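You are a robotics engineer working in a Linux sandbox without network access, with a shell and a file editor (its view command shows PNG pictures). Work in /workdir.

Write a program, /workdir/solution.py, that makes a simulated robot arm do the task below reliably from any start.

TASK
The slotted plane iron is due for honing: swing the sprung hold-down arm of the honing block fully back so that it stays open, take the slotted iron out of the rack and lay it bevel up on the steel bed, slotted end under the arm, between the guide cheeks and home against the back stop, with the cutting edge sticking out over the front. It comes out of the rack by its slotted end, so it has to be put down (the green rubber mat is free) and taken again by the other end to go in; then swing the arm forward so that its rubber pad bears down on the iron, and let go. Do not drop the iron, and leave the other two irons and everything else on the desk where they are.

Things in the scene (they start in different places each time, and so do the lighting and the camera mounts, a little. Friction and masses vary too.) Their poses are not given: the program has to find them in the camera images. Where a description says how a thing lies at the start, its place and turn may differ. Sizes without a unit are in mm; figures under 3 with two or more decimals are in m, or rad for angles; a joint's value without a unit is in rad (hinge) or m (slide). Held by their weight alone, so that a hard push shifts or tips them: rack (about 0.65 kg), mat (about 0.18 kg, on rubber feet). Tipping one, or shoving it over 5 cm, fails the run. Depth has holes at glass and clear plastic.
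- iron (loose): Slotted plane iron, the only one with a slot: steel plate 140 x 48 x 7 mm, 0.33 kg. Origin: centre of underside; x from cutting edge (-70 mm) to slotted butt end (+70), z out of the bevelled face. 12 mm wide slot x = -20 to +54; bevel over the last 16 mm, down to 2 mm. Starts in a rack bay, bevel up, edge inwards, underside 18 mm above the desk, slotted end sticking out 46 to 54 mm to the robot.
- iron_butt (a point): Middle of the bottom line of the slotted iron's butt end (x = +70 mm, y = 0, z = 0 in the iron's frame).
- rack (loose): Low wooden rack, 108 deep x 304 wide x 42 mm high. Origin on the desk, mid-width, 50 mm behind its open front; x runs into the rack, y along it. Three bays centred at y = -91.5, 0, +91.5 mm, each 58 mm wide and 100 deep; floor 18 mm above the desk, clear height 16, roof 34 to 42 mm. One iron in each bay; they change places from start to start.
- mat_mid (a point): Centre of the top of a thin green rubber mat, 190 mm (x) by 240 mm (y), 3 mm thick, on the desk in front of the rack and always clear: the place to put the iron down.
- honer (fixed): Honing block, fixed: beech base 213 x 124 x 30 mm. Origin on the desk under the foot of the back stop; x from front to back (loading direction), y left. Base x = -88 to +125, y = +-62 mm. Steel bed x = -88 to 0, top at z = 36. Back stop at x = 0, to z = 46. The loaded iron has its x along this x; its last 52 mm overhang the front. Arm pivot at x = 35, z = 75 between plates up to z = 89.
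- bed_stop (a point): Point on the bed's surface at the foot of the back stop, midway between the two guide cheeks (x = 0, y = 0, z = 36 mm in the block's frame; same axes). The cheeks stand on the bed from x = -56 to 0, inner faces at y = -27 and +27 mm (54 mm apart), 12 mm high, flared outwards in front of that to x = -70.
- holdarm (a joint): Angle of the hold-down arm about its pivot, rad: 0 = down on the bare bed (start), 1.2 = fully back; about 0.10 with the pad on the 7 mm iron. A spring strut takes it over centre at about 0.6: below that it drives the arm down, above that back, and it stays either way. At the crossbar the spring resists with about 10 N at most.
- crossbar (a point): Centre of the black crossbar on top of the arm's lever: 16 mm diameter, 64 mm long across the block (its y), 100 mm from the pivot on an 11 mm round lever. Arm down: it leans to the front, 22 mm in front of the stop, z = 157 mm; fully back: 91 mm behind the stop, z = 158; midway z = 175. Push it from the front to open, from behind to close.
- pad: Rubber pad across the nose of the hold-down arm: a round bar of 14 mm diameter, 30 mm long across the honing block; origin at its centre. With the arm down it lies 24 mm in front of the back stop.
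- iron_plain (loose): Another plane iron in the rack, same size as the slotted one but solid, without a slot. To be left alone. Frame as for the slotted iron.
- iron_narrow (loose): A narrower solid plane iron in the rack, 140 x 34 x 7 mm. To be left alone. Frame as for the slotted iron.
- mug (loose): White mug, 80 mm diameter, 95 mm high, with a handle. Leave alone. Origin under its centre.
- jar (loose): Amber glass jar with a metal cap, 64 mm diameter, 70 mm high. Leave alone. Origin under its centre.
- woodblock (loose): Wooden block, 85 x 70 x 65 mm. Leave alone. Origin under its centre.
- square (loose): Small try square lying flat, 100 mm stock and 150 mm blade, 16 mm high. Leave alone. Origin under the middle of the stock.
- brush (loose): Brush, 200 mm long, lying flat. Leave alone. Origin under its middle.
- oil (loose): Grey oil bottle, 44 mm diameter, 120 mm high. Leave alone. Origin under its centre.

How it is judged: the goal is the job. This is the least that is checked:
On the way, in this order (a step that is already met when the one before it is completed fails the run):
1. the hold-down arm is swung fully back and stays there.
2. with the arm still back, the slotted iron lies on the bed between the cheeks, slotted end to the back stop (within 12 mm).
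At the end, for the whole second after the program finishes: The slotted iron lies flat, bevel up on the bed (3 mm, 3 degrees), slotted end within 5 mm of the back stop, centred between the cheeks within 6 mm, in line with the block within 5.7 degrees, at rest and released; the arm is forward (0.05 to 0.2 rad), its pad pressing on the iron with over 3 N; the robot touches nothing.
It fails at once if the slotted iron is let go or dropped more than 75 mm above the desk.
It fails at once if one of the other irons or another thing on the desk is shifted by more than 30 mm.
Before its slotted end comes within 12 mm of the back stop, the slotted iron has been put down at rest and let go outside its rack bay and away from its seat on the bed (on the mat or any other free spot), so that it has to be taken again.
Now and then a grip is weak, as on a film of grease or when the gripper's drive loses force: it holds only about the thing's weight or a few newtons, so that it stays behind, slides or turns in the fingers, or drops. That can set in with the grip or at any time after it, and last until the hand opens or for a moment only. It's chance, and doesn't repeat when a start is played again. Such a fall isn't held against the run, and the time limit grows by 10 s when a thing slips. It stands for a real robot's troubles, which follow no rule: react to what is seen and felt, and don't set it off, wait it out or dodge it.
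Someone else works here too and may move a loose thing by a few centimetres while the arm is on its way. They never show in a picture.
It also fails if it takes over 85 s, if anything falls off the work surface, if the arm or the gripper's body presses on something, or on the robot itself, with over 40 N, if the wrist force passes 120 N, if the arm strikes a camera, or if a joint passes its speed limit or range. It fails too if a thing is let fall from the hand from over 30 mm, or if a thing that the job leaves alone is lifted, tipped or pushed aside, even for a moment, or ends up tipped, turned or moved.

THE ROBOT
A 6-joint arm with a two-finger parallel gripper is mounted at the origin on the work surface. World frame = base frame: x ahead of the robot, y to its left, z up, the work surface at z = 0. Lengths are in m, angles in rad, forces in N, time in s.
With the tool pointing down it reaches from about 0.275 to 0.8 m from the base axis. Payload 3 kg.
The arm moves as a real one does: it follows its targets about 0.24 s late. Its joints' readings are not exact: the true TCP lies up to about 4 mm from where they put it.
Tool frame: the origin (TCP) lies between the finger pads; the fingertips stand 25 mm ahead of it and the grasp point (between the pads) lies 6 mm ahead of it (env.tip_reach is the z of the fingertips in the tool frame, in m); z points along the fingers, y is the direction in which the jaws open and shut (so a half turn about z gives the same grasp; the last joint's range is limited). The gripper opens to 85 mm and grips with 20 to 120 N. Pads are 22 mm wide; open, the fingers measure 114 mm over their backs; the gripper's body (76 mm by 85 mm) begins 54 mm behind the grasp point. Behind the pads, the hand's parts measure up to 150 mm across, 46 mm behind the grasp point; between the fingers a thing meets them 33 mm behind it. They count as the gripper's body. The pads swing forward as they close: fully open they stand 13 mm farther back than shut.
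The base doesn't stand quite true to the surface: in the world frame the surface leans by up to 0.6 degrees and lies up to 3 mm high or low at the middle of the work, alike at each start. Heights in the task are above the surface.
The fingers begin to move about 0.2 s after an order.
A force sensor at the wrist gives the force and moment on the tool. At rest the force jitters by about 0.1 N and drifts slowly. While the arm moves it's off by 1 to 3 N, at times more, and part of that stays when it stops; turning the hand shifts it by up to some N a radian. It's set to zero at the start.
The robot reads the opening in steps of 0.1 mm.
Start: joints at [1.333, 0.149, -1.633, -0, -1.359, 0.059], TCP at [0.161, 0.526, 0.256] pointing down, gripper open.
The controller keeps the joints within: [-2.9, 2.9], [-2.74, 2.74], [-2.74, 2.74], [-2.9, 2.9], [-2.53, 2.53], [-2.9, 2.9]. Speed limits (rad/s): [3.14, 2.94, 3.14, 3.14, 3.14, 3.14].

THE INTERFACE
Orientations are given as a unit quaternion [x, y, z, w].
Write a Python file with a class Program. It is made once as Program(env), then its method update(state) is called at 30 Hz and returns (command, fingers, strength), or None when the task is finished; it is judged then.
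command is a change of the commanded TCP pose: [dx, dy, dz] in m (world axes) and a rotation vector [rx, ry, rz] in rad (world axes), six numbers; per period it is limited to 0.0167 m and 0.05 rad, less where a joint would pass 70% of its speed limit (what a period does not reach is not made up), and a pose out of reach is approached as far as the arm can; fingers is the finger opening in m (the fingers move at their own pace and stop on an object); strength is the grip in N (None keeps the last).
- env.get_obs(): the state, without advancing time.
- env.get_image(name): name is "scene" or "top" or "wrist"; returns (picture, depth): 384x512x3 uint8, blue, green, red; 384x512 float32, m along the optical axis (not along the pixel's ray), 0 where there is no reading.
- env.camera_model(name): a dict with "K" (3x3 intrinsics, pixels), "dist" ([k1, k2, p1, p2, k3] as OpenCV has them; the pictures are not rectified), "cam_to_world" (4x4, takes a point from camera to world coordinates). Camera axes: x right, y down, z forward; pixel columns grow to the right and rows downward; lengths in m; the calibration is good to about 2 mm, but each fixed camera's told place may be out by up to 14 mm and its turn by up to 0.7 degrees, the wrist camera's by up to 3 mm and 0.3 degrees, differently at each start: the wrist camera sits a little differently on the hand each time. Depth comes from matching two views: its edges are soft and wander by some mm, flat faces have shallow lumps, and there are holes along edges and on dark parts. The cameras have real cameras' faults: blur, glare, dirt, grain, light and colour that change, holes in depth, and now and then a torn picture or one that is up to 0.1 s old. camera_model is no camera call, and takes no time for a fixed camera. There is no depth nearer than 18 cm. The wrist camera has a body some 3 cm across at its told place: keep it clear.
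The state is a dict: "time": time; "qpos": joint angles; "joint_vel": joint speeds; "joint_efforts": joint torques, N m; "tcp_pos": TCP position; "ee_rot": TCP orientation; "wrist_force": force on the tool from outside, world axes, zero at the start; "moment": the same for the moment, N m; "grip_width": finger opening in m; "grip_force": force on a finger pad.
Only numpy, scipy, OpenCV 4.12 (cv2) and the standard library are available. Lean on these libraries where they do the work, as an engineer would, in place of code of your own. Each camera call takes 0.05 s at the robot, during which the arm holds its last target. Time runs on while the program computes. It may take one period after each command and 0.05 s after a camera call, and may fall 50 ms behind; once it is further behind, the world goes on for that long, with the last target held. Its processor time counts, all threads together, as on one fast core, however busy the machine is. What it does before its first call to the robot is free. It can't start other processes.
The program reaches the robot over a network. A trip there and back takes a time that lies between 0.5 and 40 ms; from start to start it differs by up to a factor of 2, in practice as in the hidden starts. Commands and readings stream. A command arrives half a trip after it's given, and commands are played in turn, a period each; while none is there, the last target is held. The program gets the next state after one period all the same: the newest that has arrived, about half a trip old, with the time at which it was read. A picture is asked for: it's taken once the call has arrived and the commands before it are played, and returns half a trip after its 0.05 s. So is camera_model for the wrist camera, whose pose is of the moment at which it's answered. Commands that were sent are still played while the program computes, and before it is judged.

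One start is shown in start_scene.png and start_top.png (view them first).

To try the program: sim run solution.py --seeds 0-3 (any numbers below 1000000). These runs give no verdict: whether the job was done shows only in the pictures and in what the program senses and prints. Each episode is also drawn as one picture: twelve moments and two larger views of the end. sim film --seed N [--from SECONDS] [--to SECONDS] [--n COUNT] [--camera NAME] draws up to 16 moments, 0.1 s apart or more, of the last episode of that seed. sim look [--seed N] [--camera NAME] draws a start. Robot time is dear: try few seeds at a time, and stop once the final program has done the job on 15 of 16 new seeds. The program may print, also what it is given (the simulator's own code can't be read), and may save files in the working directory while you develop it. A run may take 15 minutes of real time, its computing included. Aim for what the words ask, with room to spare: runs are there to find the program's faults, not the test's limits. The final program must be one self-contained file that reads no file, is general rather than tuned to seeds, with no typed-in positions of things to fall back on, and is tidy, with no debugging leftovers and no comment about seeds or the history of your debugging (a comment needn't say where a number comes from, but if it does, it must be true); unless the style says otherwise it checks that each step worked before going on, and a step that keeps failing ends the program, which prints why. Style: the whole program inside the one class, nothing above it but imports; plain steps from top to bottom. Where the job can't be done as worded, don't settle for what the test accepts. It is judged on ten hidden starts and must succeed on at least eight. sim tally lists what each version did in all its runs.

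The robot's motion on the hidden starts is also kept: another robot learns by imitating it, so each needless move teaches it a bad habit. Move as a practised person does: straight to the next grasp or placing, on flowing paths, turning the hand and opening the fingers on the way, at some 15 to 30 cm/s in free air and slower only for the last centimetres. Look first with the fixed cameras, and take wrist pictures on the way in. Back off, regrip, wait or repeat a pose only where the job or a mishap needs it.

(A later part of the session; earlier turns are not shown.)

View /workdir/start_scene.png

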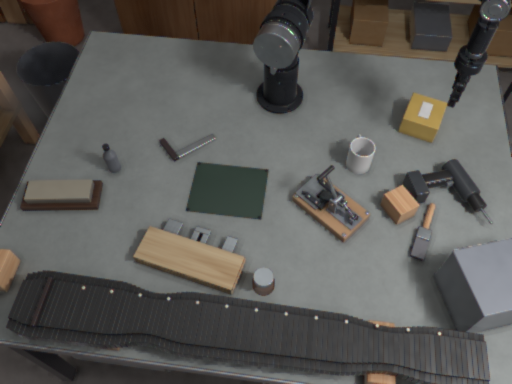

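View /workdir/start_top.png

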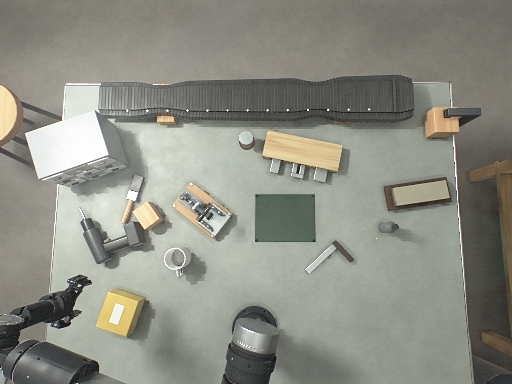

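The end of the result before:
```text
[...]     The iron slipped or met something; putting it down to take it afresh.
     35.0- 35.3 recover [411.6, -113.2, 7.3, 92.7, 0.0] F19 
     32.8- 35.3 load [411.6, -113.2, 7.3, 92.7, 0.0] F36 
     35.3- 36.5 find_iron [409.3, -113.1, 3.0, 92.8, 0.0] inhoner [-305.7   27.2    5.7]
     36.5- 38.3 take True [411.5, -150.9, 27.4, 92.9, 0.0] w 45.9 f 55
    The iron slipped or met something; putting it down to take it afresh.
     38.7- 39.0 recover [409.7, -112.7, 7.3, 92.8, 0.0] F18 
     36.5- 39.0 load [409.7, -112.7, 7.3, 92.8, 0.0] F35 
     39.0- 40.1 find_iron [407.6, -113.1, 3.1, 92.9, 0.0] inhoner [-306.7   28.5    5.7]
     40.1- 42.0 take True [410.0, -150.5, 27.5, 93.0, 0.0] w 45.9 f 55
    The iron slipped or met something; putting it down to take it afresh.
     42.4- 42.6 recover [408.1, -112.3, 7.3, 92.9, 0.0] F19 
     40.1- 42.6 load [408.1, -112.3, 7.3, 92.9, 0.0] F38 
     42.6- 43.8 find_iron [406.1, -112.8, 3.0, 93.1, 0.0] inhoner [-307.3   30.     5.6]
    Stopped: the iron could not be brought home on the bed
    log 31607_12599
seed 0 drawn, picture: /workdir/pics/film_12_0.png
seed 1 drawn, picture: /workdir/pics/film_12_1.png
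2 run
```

```bash
cd /workdir; cat > tr.py <<'E'
import pickle,sys,numpy as np
from scipy.spatial.transform import Rotation as R
np.set_printoptions(precision=2,suppress=True,linewidth=200)
d=pickle.load(open(f'logs/{sys.argv[1]}.pkl','rb'))
for a in sys.argv[2:]:
  t0,t1,k=map(float,a.split(','))
  for i,(st,c,w) in enumerate(d['log']):
    if t0<=st['time']<=t1 and i%k==0:
        y=c[3]; A=np.array([[np.cos(y),np.sin(y),0],[-np.sin(y),np.cos(y),0],[0,0,1]])
        print(f"{st['time']:.2f} {w[:6]:6}",np.round(c[:3]*1e3,1),np.round(st['tcp_pos']*1e3,1),'F',np.round(A@st['wrist_force'],1),'M',A@st['moment'],round(st['grip_width']*1e3,1),round(st['grip_force']))
  print()
E
python3 tr.py 34342_12452 3.2,5.2,3 8.5,14.7,3 18.8,20.4,2; python3 tr.py 31607_12599 18.8,20.4,2
```

View /workdir/pics/film_12_0.png

```text
3.25 push_c [516.7 230.2 176.6] [516.4 223.7 208.3] F [ 0.8 -1.8  0.5] M [-0.05 -0.01 -0.01] 76.2 0
3.35 push_c [519.  233.5 165.8] [519.4 225.3 203.2] F [ 0.8 -2.1  1.1] M [-0.05 -0.04 -0.01] 62.2 0
3.45 push_c [522.9 236.4 161.3] [520.7 226.1 191.2] F [ 0.8 -2.   0.7] M [-0.07 -0.02 -0.02] 47.3 0
3.55 push_c [527.5 238.9 162.4] [520.4 228.4 177.5] F [ 0.8 -2.3 -1. ] M [-0.05 -0.01 -0.01] 31.7 0
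3.65 push_c [531.8 241.3 165.6] [520.9 231.6 167.4] F [ 1.  -1.6 -0.3] M [-0.05 -0.06 -0.01] 30.0 0
3.75 push_c [536.2 243.7 168.8] [521.3 233.9 161. ] F [ 0.4 -1.6 -1.1] M [-0.05  0.01 -0.01] 30.0 0
3.85 push_c [540.8 246.3 171.7] [527.  238.  162.6] F [ 1.1 -2.  -0.1] M [-0.06 -0.02 -0.02] 30.0 0
3.95 push_c [545.5 248.9 174.3] [532.9 241.7 166.2] F [-7.3 -2.9 -3. ] M [-0.29  1.54 -0.03] 30.0 4
4.05 push_c [550.4 251.5 176.6] [535.4 243.1 168.1] F [-12.8  -2.6   3.6] M [-0.22  2.42 -0.01] 30.0 7
4.15 push_c [555.4 254.3 178.5] [539.6 245.5 171.3] F [-15.5  -2.2   8.6] M [-0.12  2.84 -0.02] 30.0 8
4.25 push_c [560.4 257.  180. ] [544.7 248.3 174.6] F [-16.3  -2.   13.4] M [-0.06  2.95 -0.01] 30.0 9
4.35 push_c [565.6 259.9 181.3] [550.  251.3 177.7] F [-16.2  -1.6  16.7] M [ 0.01  2.88 -0.  ] 30.0 8
4.45 push_c [570.8 262.7 182.1] [555.7 254.4 180.2] F [-11.6  -1.2  13.6] M [ 0.02  2.19 -0.01] 30.0 6
4.55 push_c [576.  265.6 182.7] [561.3 257.5 181.4] F [-7.8 -1.3  9.5] M [-0.02  1.55 -0.01] 30.0 5
4.65 push_c [581.2 268.5 182.8] [566.7 260.5 182.3] F [-5.4 -1.7  6.7] M [-0.01  1.09 -0.01] 30.0 3
4.75 push_c [586.5 271.4 182.6] [572.1 263.5 182.9] F [-3.7 -2.   4.7] M [-0.03  0.68 -0.  ] 30.0 2
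4.85 push_c [591.7 274.2 182. ] [577.5 266.5 183.2] F [-1.3 -2.1  2.1] M [-0.05  0.34  0.  ] 30.0 1
4.95        [594.8 275.9 186.9] [582.6 269.4 183.1] F [ 0.6 -1.7  0.6] M [-0.05  0.07 -0.02] 30.0 0
5.05        [594.8 272.7 196.9] [587.7 272.2 182.8] F [ 1.  -1.9 -0.3] M [-0.05 -0.04 -0.01] 30.0 0
5.15        [592.7 258.7 204.9] [591.4 274.2 184.5] F [ 0.6 -1.7 -1. ] M [-0.06 -0.04 -0.01] 30.0 0

8.50 take   [ 575.5 -196.3   45.2] [ 574.5 -198.6   69. ] F [ 2.8 -2.2 -0.2] M [-0.07 -0.1  -0.04] 66.0 0
8.60 take   [ 575.5 -196.3   40. ] [ 575.2 -197.3   59.9] F [ 3.  -2.7 -0.3] M [-0.08 -0.09 -0.03] 66.0 0
8.70 take   [ 575.5 -196.3   37.4] [ 575.6 -196.7   52.5] F [ 2.8 -2.7  0.2] M [-0.07 -0.09 -0.03] 66.0 0
8.80 take   [ 575.5 -196.3   37.1] [ 575.7 -196.4   46.1] F [ 3.  -2.3 -0.2] M [-0.07 -0.09 -0.03] 66.0 0
8.90 take   [ 575.5 -196.3   37.1] [ 575.6 -196.2   41.5] F [ 2.7 -2.6 -0.3] M [-0.08 -0.09 -0.03] 66.0 0
9.00 take   [ 575.5 -196.3   37.1] [ 575.6 -196.1   39.2] F [ 2.7 -2.6  0.1] M [-0.09 -0.09 -0.03] 66.0 0
9.10 take   [ 575.5 -196.3   37.1] [ 575.7 -196.2   38.4] F [ 2.6 -2.4  0.1] M [-0.08 -0.09 -0.03] 66.0 0
9.20 take   [ 575.5 -196.3   37.1] [ 575.7 -196.2   38.2] F [ 2.7 -2.5  0.1] M [-0.09 -0.09 -0.03] 66.0 0
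9.30 take   [ 575.5 -196.3   37.1] [ 575.7 -196.2   38. ] F [ 2.7 -2.5 -0. ] M [-0.08 -0.09 -0.03] 61.3 0
9.40 take   [ 575.5 -196.3   37.1] [ 575.7 -196.2   38. ] F [ 0.5 -7.   7.4] M [-0.74  0.22  0.02] 46.9 35
9.50 lay_on [ 575.1 -196.3   38.1] [ 575.8 -196.2   38. ] F [ 1.3 -3.2 12.1] M [-0.28 -0.06 -0.03] 46.1 64
9.60 lay_on [ 570.8 -195.5   39.2] [ 575.8 -196.2   38. ] F [ 1.4 -3.2 12.3] M [-0.26 -0.06 -0.02] 46.1 64
9.70 lay_on [ 562.3 -193.9   40.1] [ 575.8 -196.2   38. ] F [ 1.9 -3.2 12.7] M [-0.26 -0.14 -0.02] 46.1 64
9.80 lay_on [ 550.9 -191.7   40.1] [ 575.5 -196.1   37.4] F [10.8 -3.3 21.2] M [-0.32 -2.   -0.04] 46.1 65
9.90 lay_on [ 539.5 -189.6   40.1] [ 570.4 -194.7   37.4] F [ 8.5 -2.4 14.9] M [-0.17 -1.59 -0.03] 46.1 64
10.00 lay_on [ 528.1 -187.5   40.1] [ 560.9 -192.    37. ] F [ 7.4 -2.  11.5] M [-0.17 -1.38 -0.02] 46.1 64
10.10 lay_on [ 516.7 -185.3   40.1] [ 550.2 -189.    36.6] F [ 6.6 -2.5  8.6] M [-0.18 -1.17 -0.02] 46.1 63
10.20 lay_on [ 505.4 -183.2   40.1] [ 539.  -185.8   36.3] F [ 5.2 -2.2  5.8] M [-0.19 -1.01 -0.02] 46.1 63
10.30 lay_on [ 494.  -181.1   40.1] [ 527.8 -182.7   36.1] F [ 6.2 -7.7  4.3] M [-1.08 -1.07 -0.39] 46.1 63
10.40 lay_on [ 482.4 -178.9   40.3] [ 516.5 -180.1   36. ] F [ 4.8 -5.3  2.9] M [-0.73 -0.89 -0.29] 46.1 63
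10.50 lay_on [ 469.3 -176.4   41.6] [ 504.7 -177.8   35.9] F [ 4.8 -4.4  2.4] M [-0.49 -0.77 -0.19] 46.1 63
10.60 lay_on [ 454.4 -173.6   44.1] [ 493.  -175.5   35.9] F [ 4.7 -3.3  1.2] M [-0.28 -0.67 -0.08] 46.1 63
10.70 lay_on [ 442.2 -169.2   46.7] [ 480.1 -173.    36.3] F [ 4.  -2.5 -5.1] M [-0.08  0.21 -0.03] 46.0 64
10.80 lay_on [ 435.5 -162.4   48. ] [ 465.6 -170.2   37.3] F [ 2.6 -3.2 -3. ] M [-0.09  0.01 -0.04] 46.0 64
10.90 lay_on [ 433.8 -153.7   48.2] [ 452.6 -166.8   39.7] F [ 3.7 -1.6 -3.3] M [-0.06  0.04 -0.03] 46.0 64
11.00 lay_on [ 432.7 -144.8   48.3] [ 442.1 -163.7   42. ] F [ 3.6 -2.  -3.4] M [-0.14  0.02 -0.03] 46.0 64
11.10 lay_on [ 431.6 -135.8   48.3] [ 435.7 -158.8   43.3] F [ 4.4 -2.2 -3.5] M [-0.12 -0.01 -0.04] 46.0 64
11.20 lay_on [ 430.5 -126.8   48.4] [ 432.5 -151.3   43.8] F [ 3.2 -1.2 -3.6] M [-0.09 -0.02 -0.04] 46.0 64
11.30 lay_on [ 429.4 -117.9   48.5] [ 430.6 -142.8   44. ] F [ 4.8 -1.4 -2.8] M [-0.06 -0.03 -0.05] 46.0 64
11.40 lay_on [ 428.3 -108.9   48.5] [ 429.1 -134.    44.1] F [ 5.2 -0.5 -3.6] M [-0.05 -0.05 -0.04] 46.0 64
11.50 lay_on [ 427.2 -100.    48.6] [ 427.9 -125.1   44.2] F [ 5.2 -0.1 -4.6] M [-0.03 -0.05 -0.04] 46.0 64
11.60 lay_on [426.1 -91.   48.6] [ 426.7 -116.2   44.3] F [ 5.1 -0.  -3.1] M [-0.03 -0.06 -0.05] 46.0 64
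11.70 lay_on [425.1 -82.4  48.4] [ 425.6 -107.3   44.4] F [ 5.8  0.4 -2.8] M [-0.01 -0.06 -0.05] 46.0 64
11.80 lay_on [424.4 -76.8  46.1] [424.5 -98.3  44.5] F [ 5.4  0.6 -2.8] M [-0.   -0.06 -0.05] 46.0 64
11.90 lay_on [424.1 -74.6  41.3] [423.5 -89.7  44.4] F [ 5.7  1.  -3.2] M [-0.   -0.04 -0.06] 46.0 64
12.00 lay_on [424.1 -74.6  35.7] [422.8 -82.5  43.4] F [ 5.7  0.6 -3.4] M [-0.01 -0.04 -0.06] 46.0 64
12.10 lay_on [424.1 -74.6  32.5] [422.7 -77.8  41.5] F [ 5.3 -0.  -3.5] M [-0.03 -0.03 -0.06] 46.0 64
12.20 lay_on [424.1 -74.6  31.7] [423.9 -75.6  39.7] F [ 5.6  0.4 -2.5] M [ 0.01 -0.04 -0.05] 46.0 64
12.30 lay_on [424.1 -74.6  31.7] [424.2 -74.7  36.5] F [ 5.3 -0.1 -3.3] M [-0.   -0.04 -0.05] 46.0 64
12.40 lay_on [424.1 -74.6  31.7] [423.9 -74.3  33.9] F [ 5.4 -0.4 -3.5] M [-0.01 -0.06 -0.05] 46.0 64
12.50 feel   [424.1 -74.6  31.4] [423.9 -74.2  32.8] F [ 5.4  0.2 -3.2] M [ 0.   -0.06 -0.05] 46.0 64
12.60 feel   [424.1 -74.6  30.9] [424.1 -74.1  32.5] F [ 5.4  0.3 -3. ] M [ 0.01 -0.06 -0.06] 46.0 64
12.70 feel   [424.1 -74.6  30.4] [424.2 -74.1  32.3] F [ 5.5  0.2 -3.1] M [-0.   -0.05 -0.06] 46.0 64
12.80 feel   [424.1 -74.6  29.9] [424.2 -74.1  31.9] F [ 5.3  0.1 -3. ] M [-0.   -0.05 -0.05] 46.0 64
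12.90 feel   [424.1 -74.6  29.4] [424.2 -74.1  31.3] F [ 5.4  0.1 -3. ] M [ 0.   -0.06 -0.05] 46.0 64
13.00 feel   [424.1 -74.6  28.9] [424.2 -74.2  30.8] F [ 5.7  0.2 -3.1] M [ 0.01 -0.06 -0.05] 46.0 64
13.10 feel   [424.1 -74.6  28.3] [424.2 -74.4  30.4] F [ 5.4  0.2 -3.2] M [-0.   -0.04 -0.05] 46.0 64
13.20 feel   [424.1 -74.6  27.8] [424.2 -74.4  29.8] F [ 5.4  0.1 -2.9] M [-0.   -0.06 -0.05] 46.0 64
13.30 feel   [424.1 -74.6  27.3] [424.2 -74.4  29.3] F [ 5.7  0.1 -3.3] M [ 0.   -0.05 -0.05] 46.0 64
13.40 feel   [424.1 -74.6  26.8] [424.2 -74.4  28.8] F [ 5.5 -0.1 -3.1] M [-0.   -0.05 -0.05] 46.0 64
13.50 feel   [424.1 -74.6  26.3] [424.2 -74.4  28.3] F [ 5.4 -0.1 -3.1] M [-0.01 -0.05 -0.05] 46.0 64
13.60 feel   [424.1 -74.6  25.8] [424.2 -74.4  27.8] F [ 5.5 -0.1 -3.1] M [-0.   -0.06 -0.06] 46.0 64
13.70 feel   [424.1 -74.6  25.3] [424.2 -74.4  27.3] F [ 5.5  0.1 -3.1] M [ 0.   -0.06 -0.05] 46.0 64
13.80 feel   [424.1 -74.6  24.8] [424.2 -74.4  26.8] F [ 5.7 -0.1 -3. ] M [-0.   -0.05 -0.05] 46.0 64
13.90 feel   [424.1 -74.6  24.3] [424.2 -74.4  26.3] F [ 5.5 -0.1 -2.9] M [-0.   -0.05 -0.05] 46.0 64
14.00 feel   [424.1 -74.6  23.8] [424.2 -74.4  25.8] F [ 5.2 -0.  -2.6] M [-0.01 -0.06 -0.05] 46.0 64
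14.10 feel   [424.1 -74.6  23.3] [424.2 -74.4  25.3] F [ 4.9 -0.2 -2.1] M [-0.04 -0.04 -0.07] 46.0 64
14.20 feel   [424.1 -74.6  22.8] [424.2 -74.4  24.8] F [ 4.6 -0.1 -2. ] M [-0.05 -0.03 -0.08] 46.0 64
14.30 lay_on [424.1 -74.6  25.1] [424.2 -74.4  24.5] F [ 4.2 -0.6  8. ] M [-0.39  0.   -0.09] 46.0 70
14.40 lay_on [424.1 -74.6  25.1] [424.2 -74.4  24.4] F [ 4.2 -1.2 12.9] M [-0.65  0.03 -0.12] 46.0 72
14.50 lay_on [424.1 -74.6  25.1] [424.2 -74.4  24.4] F [ 4.1 -1.3 13. ] M [-0.65  0.02 -0.1 ] 46.0 72
14.60 find_i [424.1 -74.6  26.2] [424.1 -74.4  24.3] F [ 5.3 -0.4 -0.1] M [-0.02 -0.18 -0.05] 55.5 0
14.70 find_i [424.1 -74.6  36.3] [424.2 -74.4  24.3] F [ 5.6 -0.   0.1] M [-0.   -0.18 -0.05] 65.9 0

18.82 take   [ 414.5 -151.5   31.4] [ 415.2 -155.3   56.6] F [1.  0.8 0.1] M [0.02 0.   0.01] 66.0 0
18.88 take   [ 414.5 -151.5   28.2] [ 414.9 -154.5   50. ] F [0.5 0.3 0.1] M [ 0.02 -0.02  0.  ] 66.0 0
18.95 take   [ 414.5 -151.5   26.2] [ 414.8 -153.6   44.2] F [ 0.3  0.5 -0.3] M [ 0.03 -0.    0.  ] 66.0 0
19.02 take   [ 414.5 -151.5   25.3] [ 414.8 -152.6   39. ] F [-0.2  0.5 -0.3] M [ 0.02 -0.01  0.  ] 66.0 0
19.08 take   [ 414.5 -151.5   25.3] [ 414.8 -152.    34.7] F [ 0.   0.8 -0.5] M [ 0.02 -0.02  0.  ] 66.0 0
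19.15 take   [ 414.5 -151.5   25.3] [ 414.7 -151.6   31.2] F [-0.2  0.6  0. ] M [ 0.02 -0.01 -0.  ] 66.0 0
19.22 take   [ 414.5 -151.5   25.3] [ 414.6 -151.4   28.9] F [0.3 0.7 0.2] M [ 0.02 -0.01  0.  ] 66.0 0
19.28 take   [ 414.5 -151.5   25.3] [ 414.6 -151.2   27.5] F [ 0.1  0.8 -0.1] M [ 0.02 -0.01 -0.  ] 66.0 0
19.35 take   [ 414.5 -151.5   25.3] [ 414.7 -151.2   26.9] F [-0.   0.6 -0.3] M [ 0.03 -0.    0.01] 66.0 0
19.42 take   [ 414.5 -151.5   25.3] [ 414.7 -151.1   26.5] F [-0.   0.6  0.1] M [ 0.02 -0.01  0.01] 66.0 0
19.48 take   [ 414.5 -151.5   25.3] [ 414.8 -151.1   26.4] F [ 0.1  0.6 -0.2] M [ 0.02 -0.01 -0.  ] 66.0 0
19.55 take   [ 414.5 -151.5   25.3] [ 414.8 -151.1   26.2] F [ 0.   0.5 -0.1] M [ 0.02 -0.01  0.  ] 65.5 0
19.62 take   [ 414.5 -151.5   25.3] [ 414.8 -151.1   26.1] F [0.2 0.5 0.1] M [ 0.03 -0.01 -0.  ] 56.6 0
19.68 take   [ 414.5 -151.5   25.3] [ 415.1 -151.2   26.3] F [ 2.1  5.7 26.5] M [ 0.69 -0.27 -0.04] 46.8 30
19.75 load   [ 414.5 -151.5   26.7] [ 415.1 -151.2   26.3] F [ 2.9  6.6 40.4] M [ 1.04 -0.53 -0.04] 46.0 57
19.82 load   [ 414.5 -151.5   30. ] [ 415.1 -151.2   26.3] F [ 2.9  6.6 40.6] M [ 1.03 -0.52 -0.04] 46.0 57
19.88 load   [ 414.5 -151.5   35.1] [ 415.1 -151.2   26.3] F [ 3.   6.6 40.6] M [ 1.04 -0.53 -0.04] 46.0 57
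19.95 load   [ 414.4 -150.9   41.6] [ 415.1 -151.2   26.3] F [ 2.9  6.6 40.6] M [ 1.03 -0.52 -0.03] 46.0 57
20.02 load   [ 414.9 -151.    28.6] [ 415.  -151.2   26.5] F [ 1.3  1.  24.2] M [-0.04 -0.23 -0.03] 45.9 58
20.08 recove [ 415.  -151.2   26.5] [ 414.5 -151.1   27.6] F [-0.2 -1.1 -2.8] M [-0.2   0.08 -0.06] 45.7 62
20.15 recove [ 415.  -151.2   26.5] [ 413.  -150.6   30.1] F [-0.2  1.  -2.2] M [0.1  0.09 0.01] 45.7 62
20.22 recove [ 415.  -151.2   26.5] [ 412.7 -150.5   30.8] F [-0.   1.4 -3.6] M [0.11 0.12 0.01] 45.7 62
20.28 recove [ 415.  -151.2   26.5] [ 412.8 -150.6   30.8] F [-0.1  1.  -3. ] M [0.07 0.13 0.  ] 46.3 46
20.35 find_i [ 415.  -151.2   27.6] [ 413.9 -150.9   30.6] F [-0.   0.7  0.1] M [0.03 0.   0.01] 55.2 0

18.82 take   [ 420.5 -151.5   29.3] [ 420.9 -153.7   50.1] F [ 0.5 -0.6  0.2] M [-0.   -0.02 -0.01] 66.0 0
18.89 take   [ 420.5 -151.5   27.3] [ 420.9 -152.9   44.4] F [ 0.4 -0.2  0.5] M [-0.   -0.01 -0.  ] 66.0 0
18.96 take   [ 420.5 -151.5   26.4] [ 420.9 -152.3   39.5] F [ 0.5 -0.6 -0.2] M [ 0.01 -0.01 -0.01] 66.0 0
19.02 take   [ 420.5 -151.5   26.4] [ 420.8 -151.8   35.2] F [ 0.6 -0.4  0.1] M [ 0.   -0.01 -0.01] 66.0 0
19.09 take   [ 420.5 -151.5   26.4] [ 420.7 -151.5   31.9] F [ 0.4 -0.5 -0.2] M [ 0.   -0.02 -0.01] 66.0 0
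19.16 take   [ 420.5 -151.5   26.4] [ 420.6 -151.3   29.7] F [ 0.2 -0.2 -0.2] M [-0.   -0.01 -0.01] 66.0 0
19.23 take   [ 420.5 -151.5   26.4] [ 420.6 -151.2   28.5] F [ 0.4 -0.6  0. ] M [ 0.   -0.01 -0.01] 66.0 0
19.29 take   [ 420.5 -151.5   26.4] [ 420.7 -151.2   27.9] F [ 0.5 -0.7 -0.1] M [-0.01 -0.01 -0.01] 66.0 0
19.36 take   [ 420.5 -151.5   26.4] [ 420.7 -151.2   27.6] F [ 0.5 -0.6  0. ] M [-0.   -0.01 -0.01] 66.0 0
19.43 take   [ 420.5 -151.5   26.4] [ 420.8 -151.2   27.4] F [ 0.5 -0.7  0.1] M [-0.01 -0.01 -0.01] 66.0 0
19.49 take   [ 420.5 -151.5   26.4] [ 420.8 -151.2   27.3] F [ 0.4 -0.8  0.1] M [-0.   -0.01 -0.  ] 64.6 0
19.56 take   [ 420.5 -151.5   26.4] [ 420.8 -151.2   27.2] F [ 0.4 -0.6 -0.1] M [ 0.01 -0.01 -0.  ] 55.4 0
19.62 load   [ 420.5 -151.5   26.9] [ 420.9 -151.2   27.4] F [ 5.2  6.7 33. ] M [ 1.35 -0.94 -0.02] 45.9 55
19.69 load   [ 420.5 -151.5   29.4] [ 420.9 -151.2   27.4] F [ 4.6  5.6 34.4] M [ 1.07 -0.79 -0.02] 45.8 58
19.76 load   [ 420.5 -151.5   33.7] [ 420.9 -151.2   27.4] F [ 4.9  5.5 34.4] M [ 1.05 -0.81 -0.01] 45.8 58
19.82 load   [ 420.5 -151.5   40.1] [ 420.9 -151.2   27.4] F [ 4.9  5.5 34.4] M [ 1.05 -0.82 -0.02] 45.8 58
19.89 load   [ 421.6 -150.1   46.6] [ 420.8 -151.2   27.4] F [ 4.4  4.1 32.5] M [ 0.79 -0.7  -0.02] 45.8 57
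19.96 recove [ 420.8 -151.2   27.6] [ 420.5 -151.1   28. ] F [ 0.6 -0.3 -3.3] M [-0.06  0.01 -0.06] 45.4 62
20.02 recove [ 420.8 -151.2   27.6] [ 419.2 -150.8   30.4] F [ 0.5 -0.5 -3.4] M [-0.02  0.14 -0.  ] 45.4 62
20.09 recove [ 420.8 -151.2   27.6] [ 418.4 -150.5   32.1] F [ 0.5 -0.6 -2.7] M [-0.01  0.11 -0.  ] 45.4 62
20.16 recove [ 420.8 -151.2   27.6] [ 418.4 -150.5   32.1] F [ 0.7 -0.3 -3.3] M [ 0.01  0.12 -0.  ] 45.4 62
20.23 recove [ 420.8 -151.2   27.6] [ 419.4 -150.8   32.1] F [ 0.8 -0.8  0.7] M [-0.02  0.   -0.01] 51.3 0
20.29 find_i [ 420.8 -151.2   30.8] [ 420.5 -151.1   31.6] F [ 0.6 -0.7 -0. ] M [-0.02 -0.01 -0.  ] 61.0 0
20.36 find_i [ 420.8 -151.2   38.2] [ 420.6 -151.2   30.6] F [ 0.7 -0.3 -0. ] M [-0.   -0.01 -0.01] 65.9 0
```

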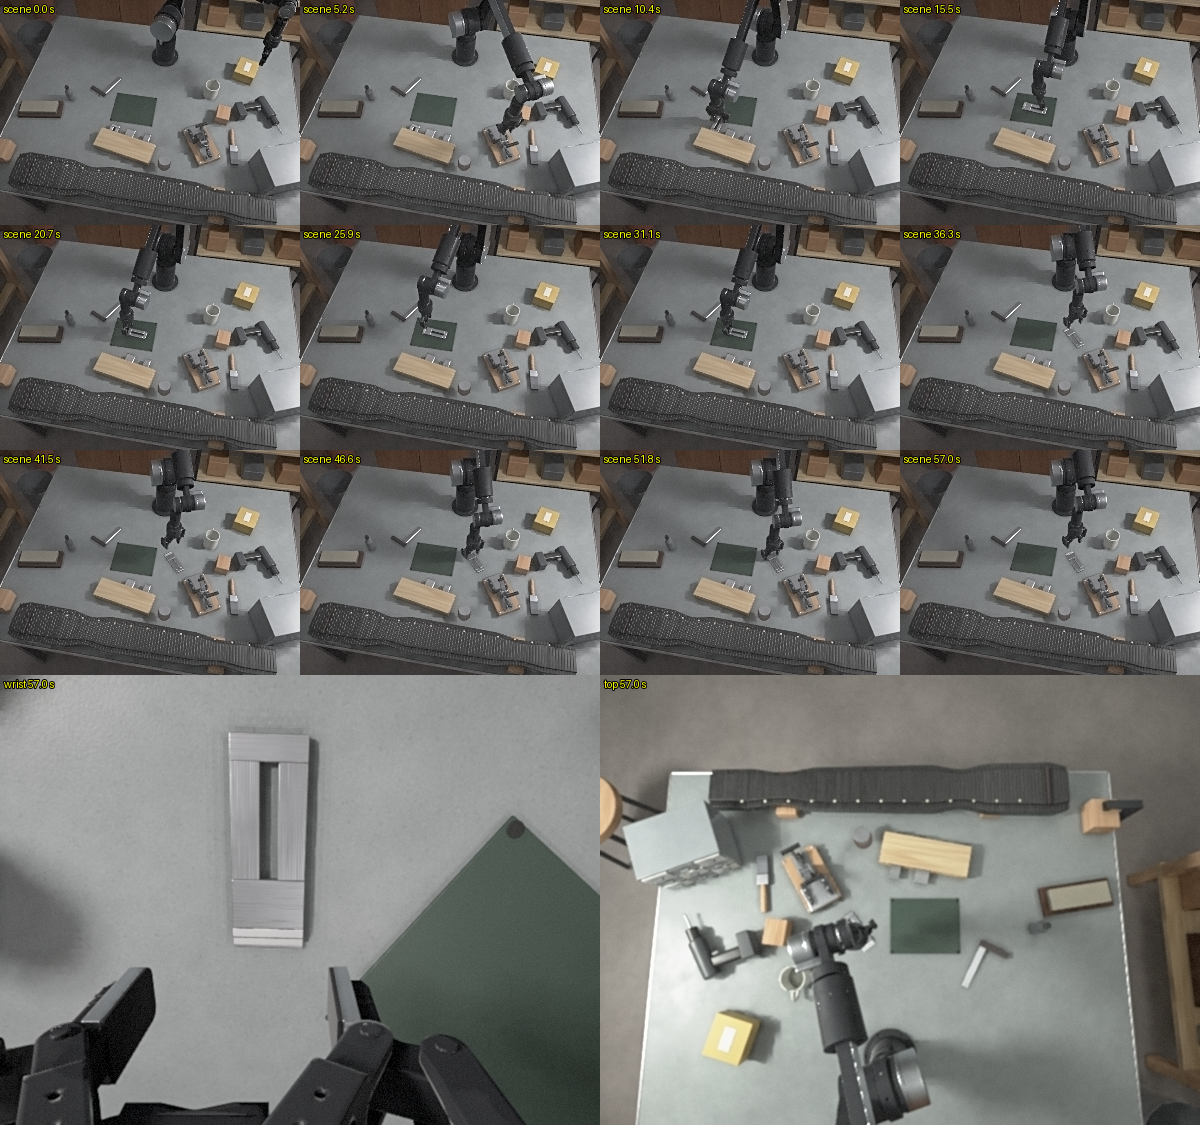

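```bash
cd /workdir; cat > idn.py <<'E'
import pickle,glob,numpy as np,cv2
from scipy.optimize import least_squares
from scipy.spatial.transform import Rotation as R
np.set_printoptions(precision=4,suppress=True,linewidth=200)
Ls=[pickle.load(open(f,'rb'))['log'] for f in sorted(glob.glob('logs/*.pkl'))]
Q=np.array([l[0]['qpos'] for L in Ls for l in L]); P=np.array([l[0]['tcp_pos'] for L in Ls for l in L])
print(Q[::200], np.ptp(Q,axis=0))
def fk(q,p):
    h,a,b,c,d,e,f=p; q1,q2,q3,q5=q[...,0],q[...,1],q[...,2],q[...,4]
    t=q2-q3; u=t-q5
    r=a*np.sin(q2)+b*np.sin(t)+e*np.cos(t)+c*np.sin(u)+f; z=h+a*np.cos(q2)+b*np.cos(t)-e*np.sin(t)+c*np.cos(u)
    return np.stack([r*np.cos(q1)-d*np.sin(q1),r*np.sin(q1)+d*np.cos(q1),z],-1)
s=least_squares(lambda p:(fk(Q[::10],p)-P[::10]).ravel(),[.2,.4,.4,.25,0,0,0]); print(s.x,np.abs(s.fun).max()); p=s.x
def ik(P,q):
    q=q.copy()
    for _ in range(8):
        g=lambda q:fk(np.c_[q[:,:3],q[:,0],q[:,1]-q[:,2]-np.pi],p)
        J=np.stack([(g(q+np.eye(3)[i]*1e-6)-g(q))/1e-6 for i in range(3)],-1); q=q+np.linalg.solve(J,(P-g(q))[...,None])[...,0]
    return q
im=np.full((900,1800,3),255,np.uint8)
for k,L in enumerate(Ls[:2]):
    t=np.array([l[0]['time'] for l in L]); q=np.array([l[0]['qpos'][:3] for l in L]); qc=ik(np.array([l[1][:3] for l in L]),q); v=np.array([l[0]['joint_vel'][:3] for l in L])
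    def model(d,tau):
        tt=np.arange(0,t[-1],.005); u=np.stack([np.interp(tt-d,t,qc[:,j]) for j in range(3)],1)
        from scipy.signal import lfilter
        al=.005/(tau+.005); y=u-u[0]
        for _ in range(2): y=lfilter([al],[1,al-1],y,axis=0)
        y+=u[0]; return np.stack([np.interp(t,tt,y[:,j]) for j in range(3)],1)
    res=lambda x:(model(x[0],x[1])-q-x[2:5]*np.tanh(v/x[5])).ravel()
    s=least_squares(res,[.12,.06,.005,.005,.005,.02]); print(s.x,s.fun.reshape(-1,3).std(0)); e=model(*s.x[:2])-q
    for j in range(3):
        cv2.line(im,(j*600,225+450*k),(j*600+600,225+450*k),(0,0,0)); cv2.line(im,(j*600+300,0),(j*600+300,900),(0,0,0))
        for a,b in zip(v[:,j],e[:,j]): cv2.circle(im,(int(j*600+300+np.clip(a,-.29,.29)*1000),int(225+450*k-b*1e4)),1,(255,0,0))
cv2.imwrite('/tmp/a.png',im)
E
python3 idn.py
```

View /tmp/a.png

```text
[[ 1.3329  0.1496 -1.6335  0.0001 -1.3595  0.0589]
 [-0.0617  0.4553 -1.4888  0.0015 -1.1977  0.4324]
 [-0.101   0.1224 -2.1794 -0.0025 -0.8396  1.4195]
 [-0.2735  0.1708 -2.1126  0.0018 -0.8619 -1.8979]
 [-0.2743  0.1691 -2.1224  0.0013 -0.8508 -1.9033]
 [-0.2777  0.1559 -2.1308  0.0012 -0.8555 -1.8975]
 [-0.2782  0.0616 -2.1179  0.0012 -0.9579 -1.8974]
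 [ 0.4818  0.336  -1.5797  0.     -1.2296 -0.0201]
 [-0.2829  0.1996 -2.048   0.0001 -0.9043  0.0367]
 [-0.2805 -0.0179 -2.0559 -0.0016 -1.1066 -1.7639]
 [-0.2789  0.1226 -2.1297  0.002  -0.9018 -1.7293]
 [-0.2789  0.1323 -2.1482  0.0006 -0.8687 -1.7178]
 [ 0.2996  0.048  -2.2781  0.0002 -0.8145 -0.4118]
 [ 0.3077  0.0441 -2.2818  0.0002 -0.8148 -0.3719]
 [ 0.3183  0.0379 -2.2885  0.0014 -0.8142 -0.3507]] [1.6195 0.7882 0.9044 0.0081 0.5453 3.4689]
[ 0.2821  0.3768  0.5043  0.2927 -0.0322  0.     -0.    ] 0.0012961971506488812
[0.1402 0.0704 0.0045 0.0042 0.0037 0.0292] [0.0024 0.0027 0.0025]
[0.1444 0.0707 0.0061 0.0045 0.0042 0.0348] [0.004  0.0028 0.0023]
```

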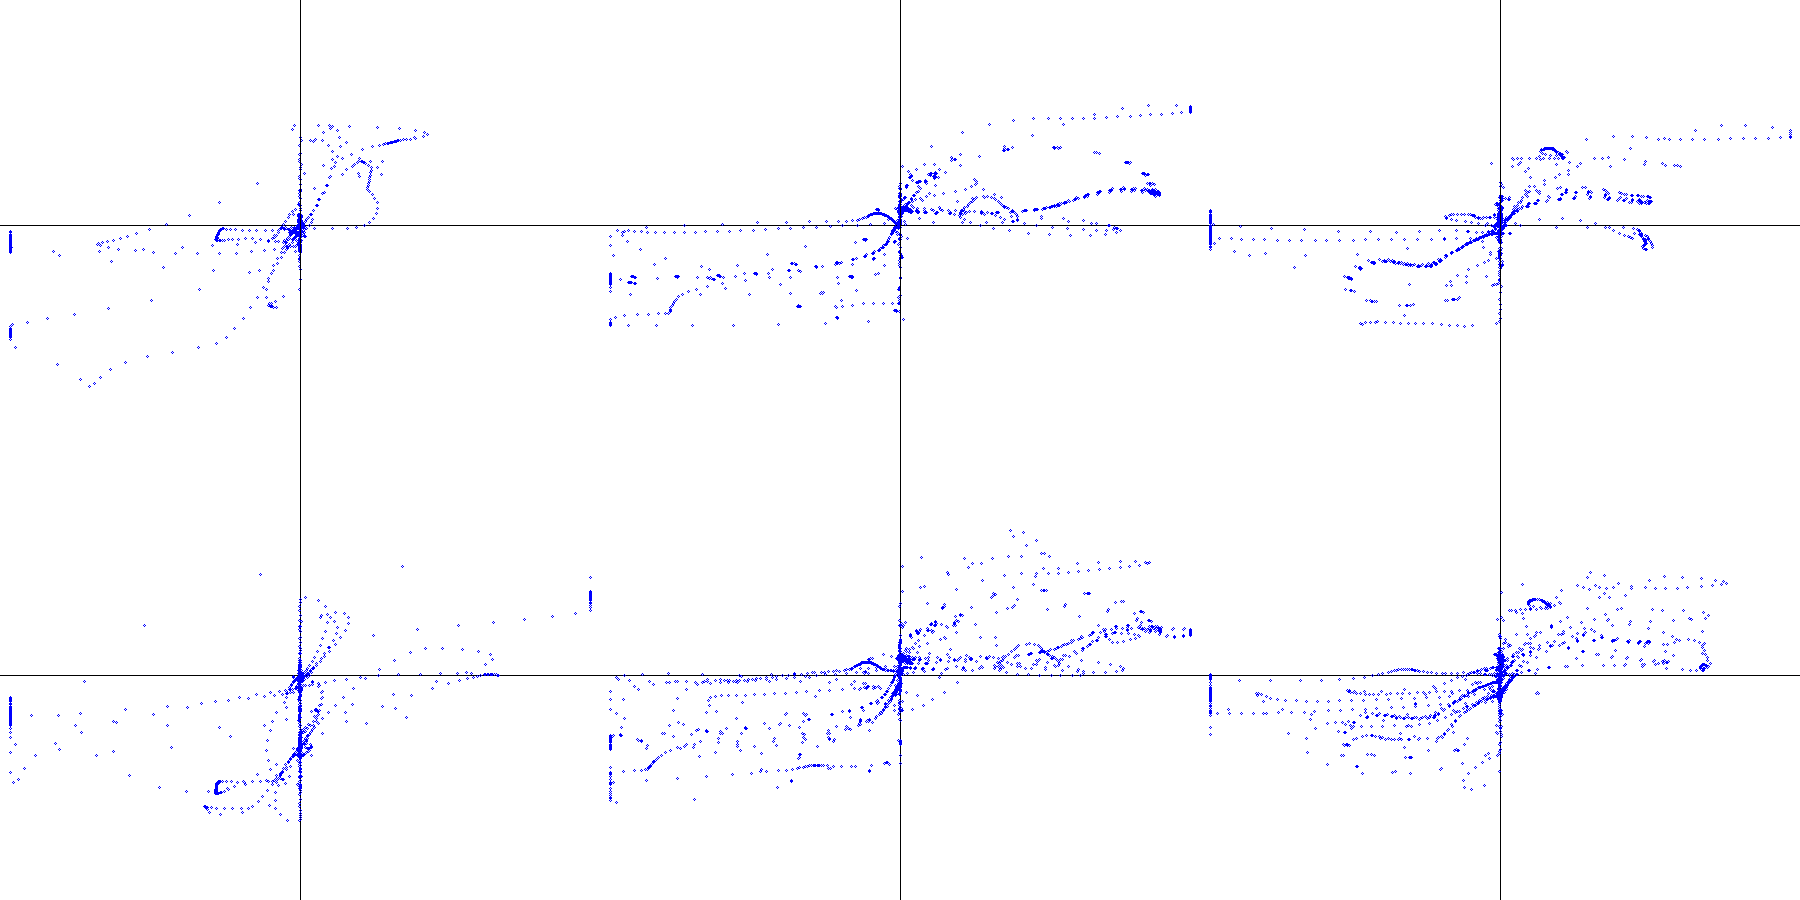

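```bash
cd /workdir; cat >> idn.py <<'E'
L=Ls[1]
t=np.array([l[0]['time'] for l in L]); q=np.array([l[0]['qpos'][:3] for l in L]); qc=ik(np.array([l[1][:3] for l in L]),q); v=np.array([l[0]['joint_vel'][:3] for l in L])
m=model(.135,.065); e=m-q; vm=np.gradient(m,t,axis=0)
im=np.full((1000,1900,3),255,np.uint8)
for j in range(3):
    y0=165+330*j; cv2.line(im,(0,y0),(1900,y0),(0,0,0))
    for y,c in((e[:,j]*1.2e4,(255,0,0)),(np.clip(vm[:,j]*400,-160,160),(0,0,255))):
        cv2.polylines(im,[np.c_[t*90,y0-y].astype(np.int32)],False,c)
for s in range(22): cv2.putText(im,str(s),(s*90,990),0,.4,(0,0,0))
cv2.imwrite('/tmp/a.png',im)
E
python3 idn.py >/dev/null
```

View /tmp/a.png

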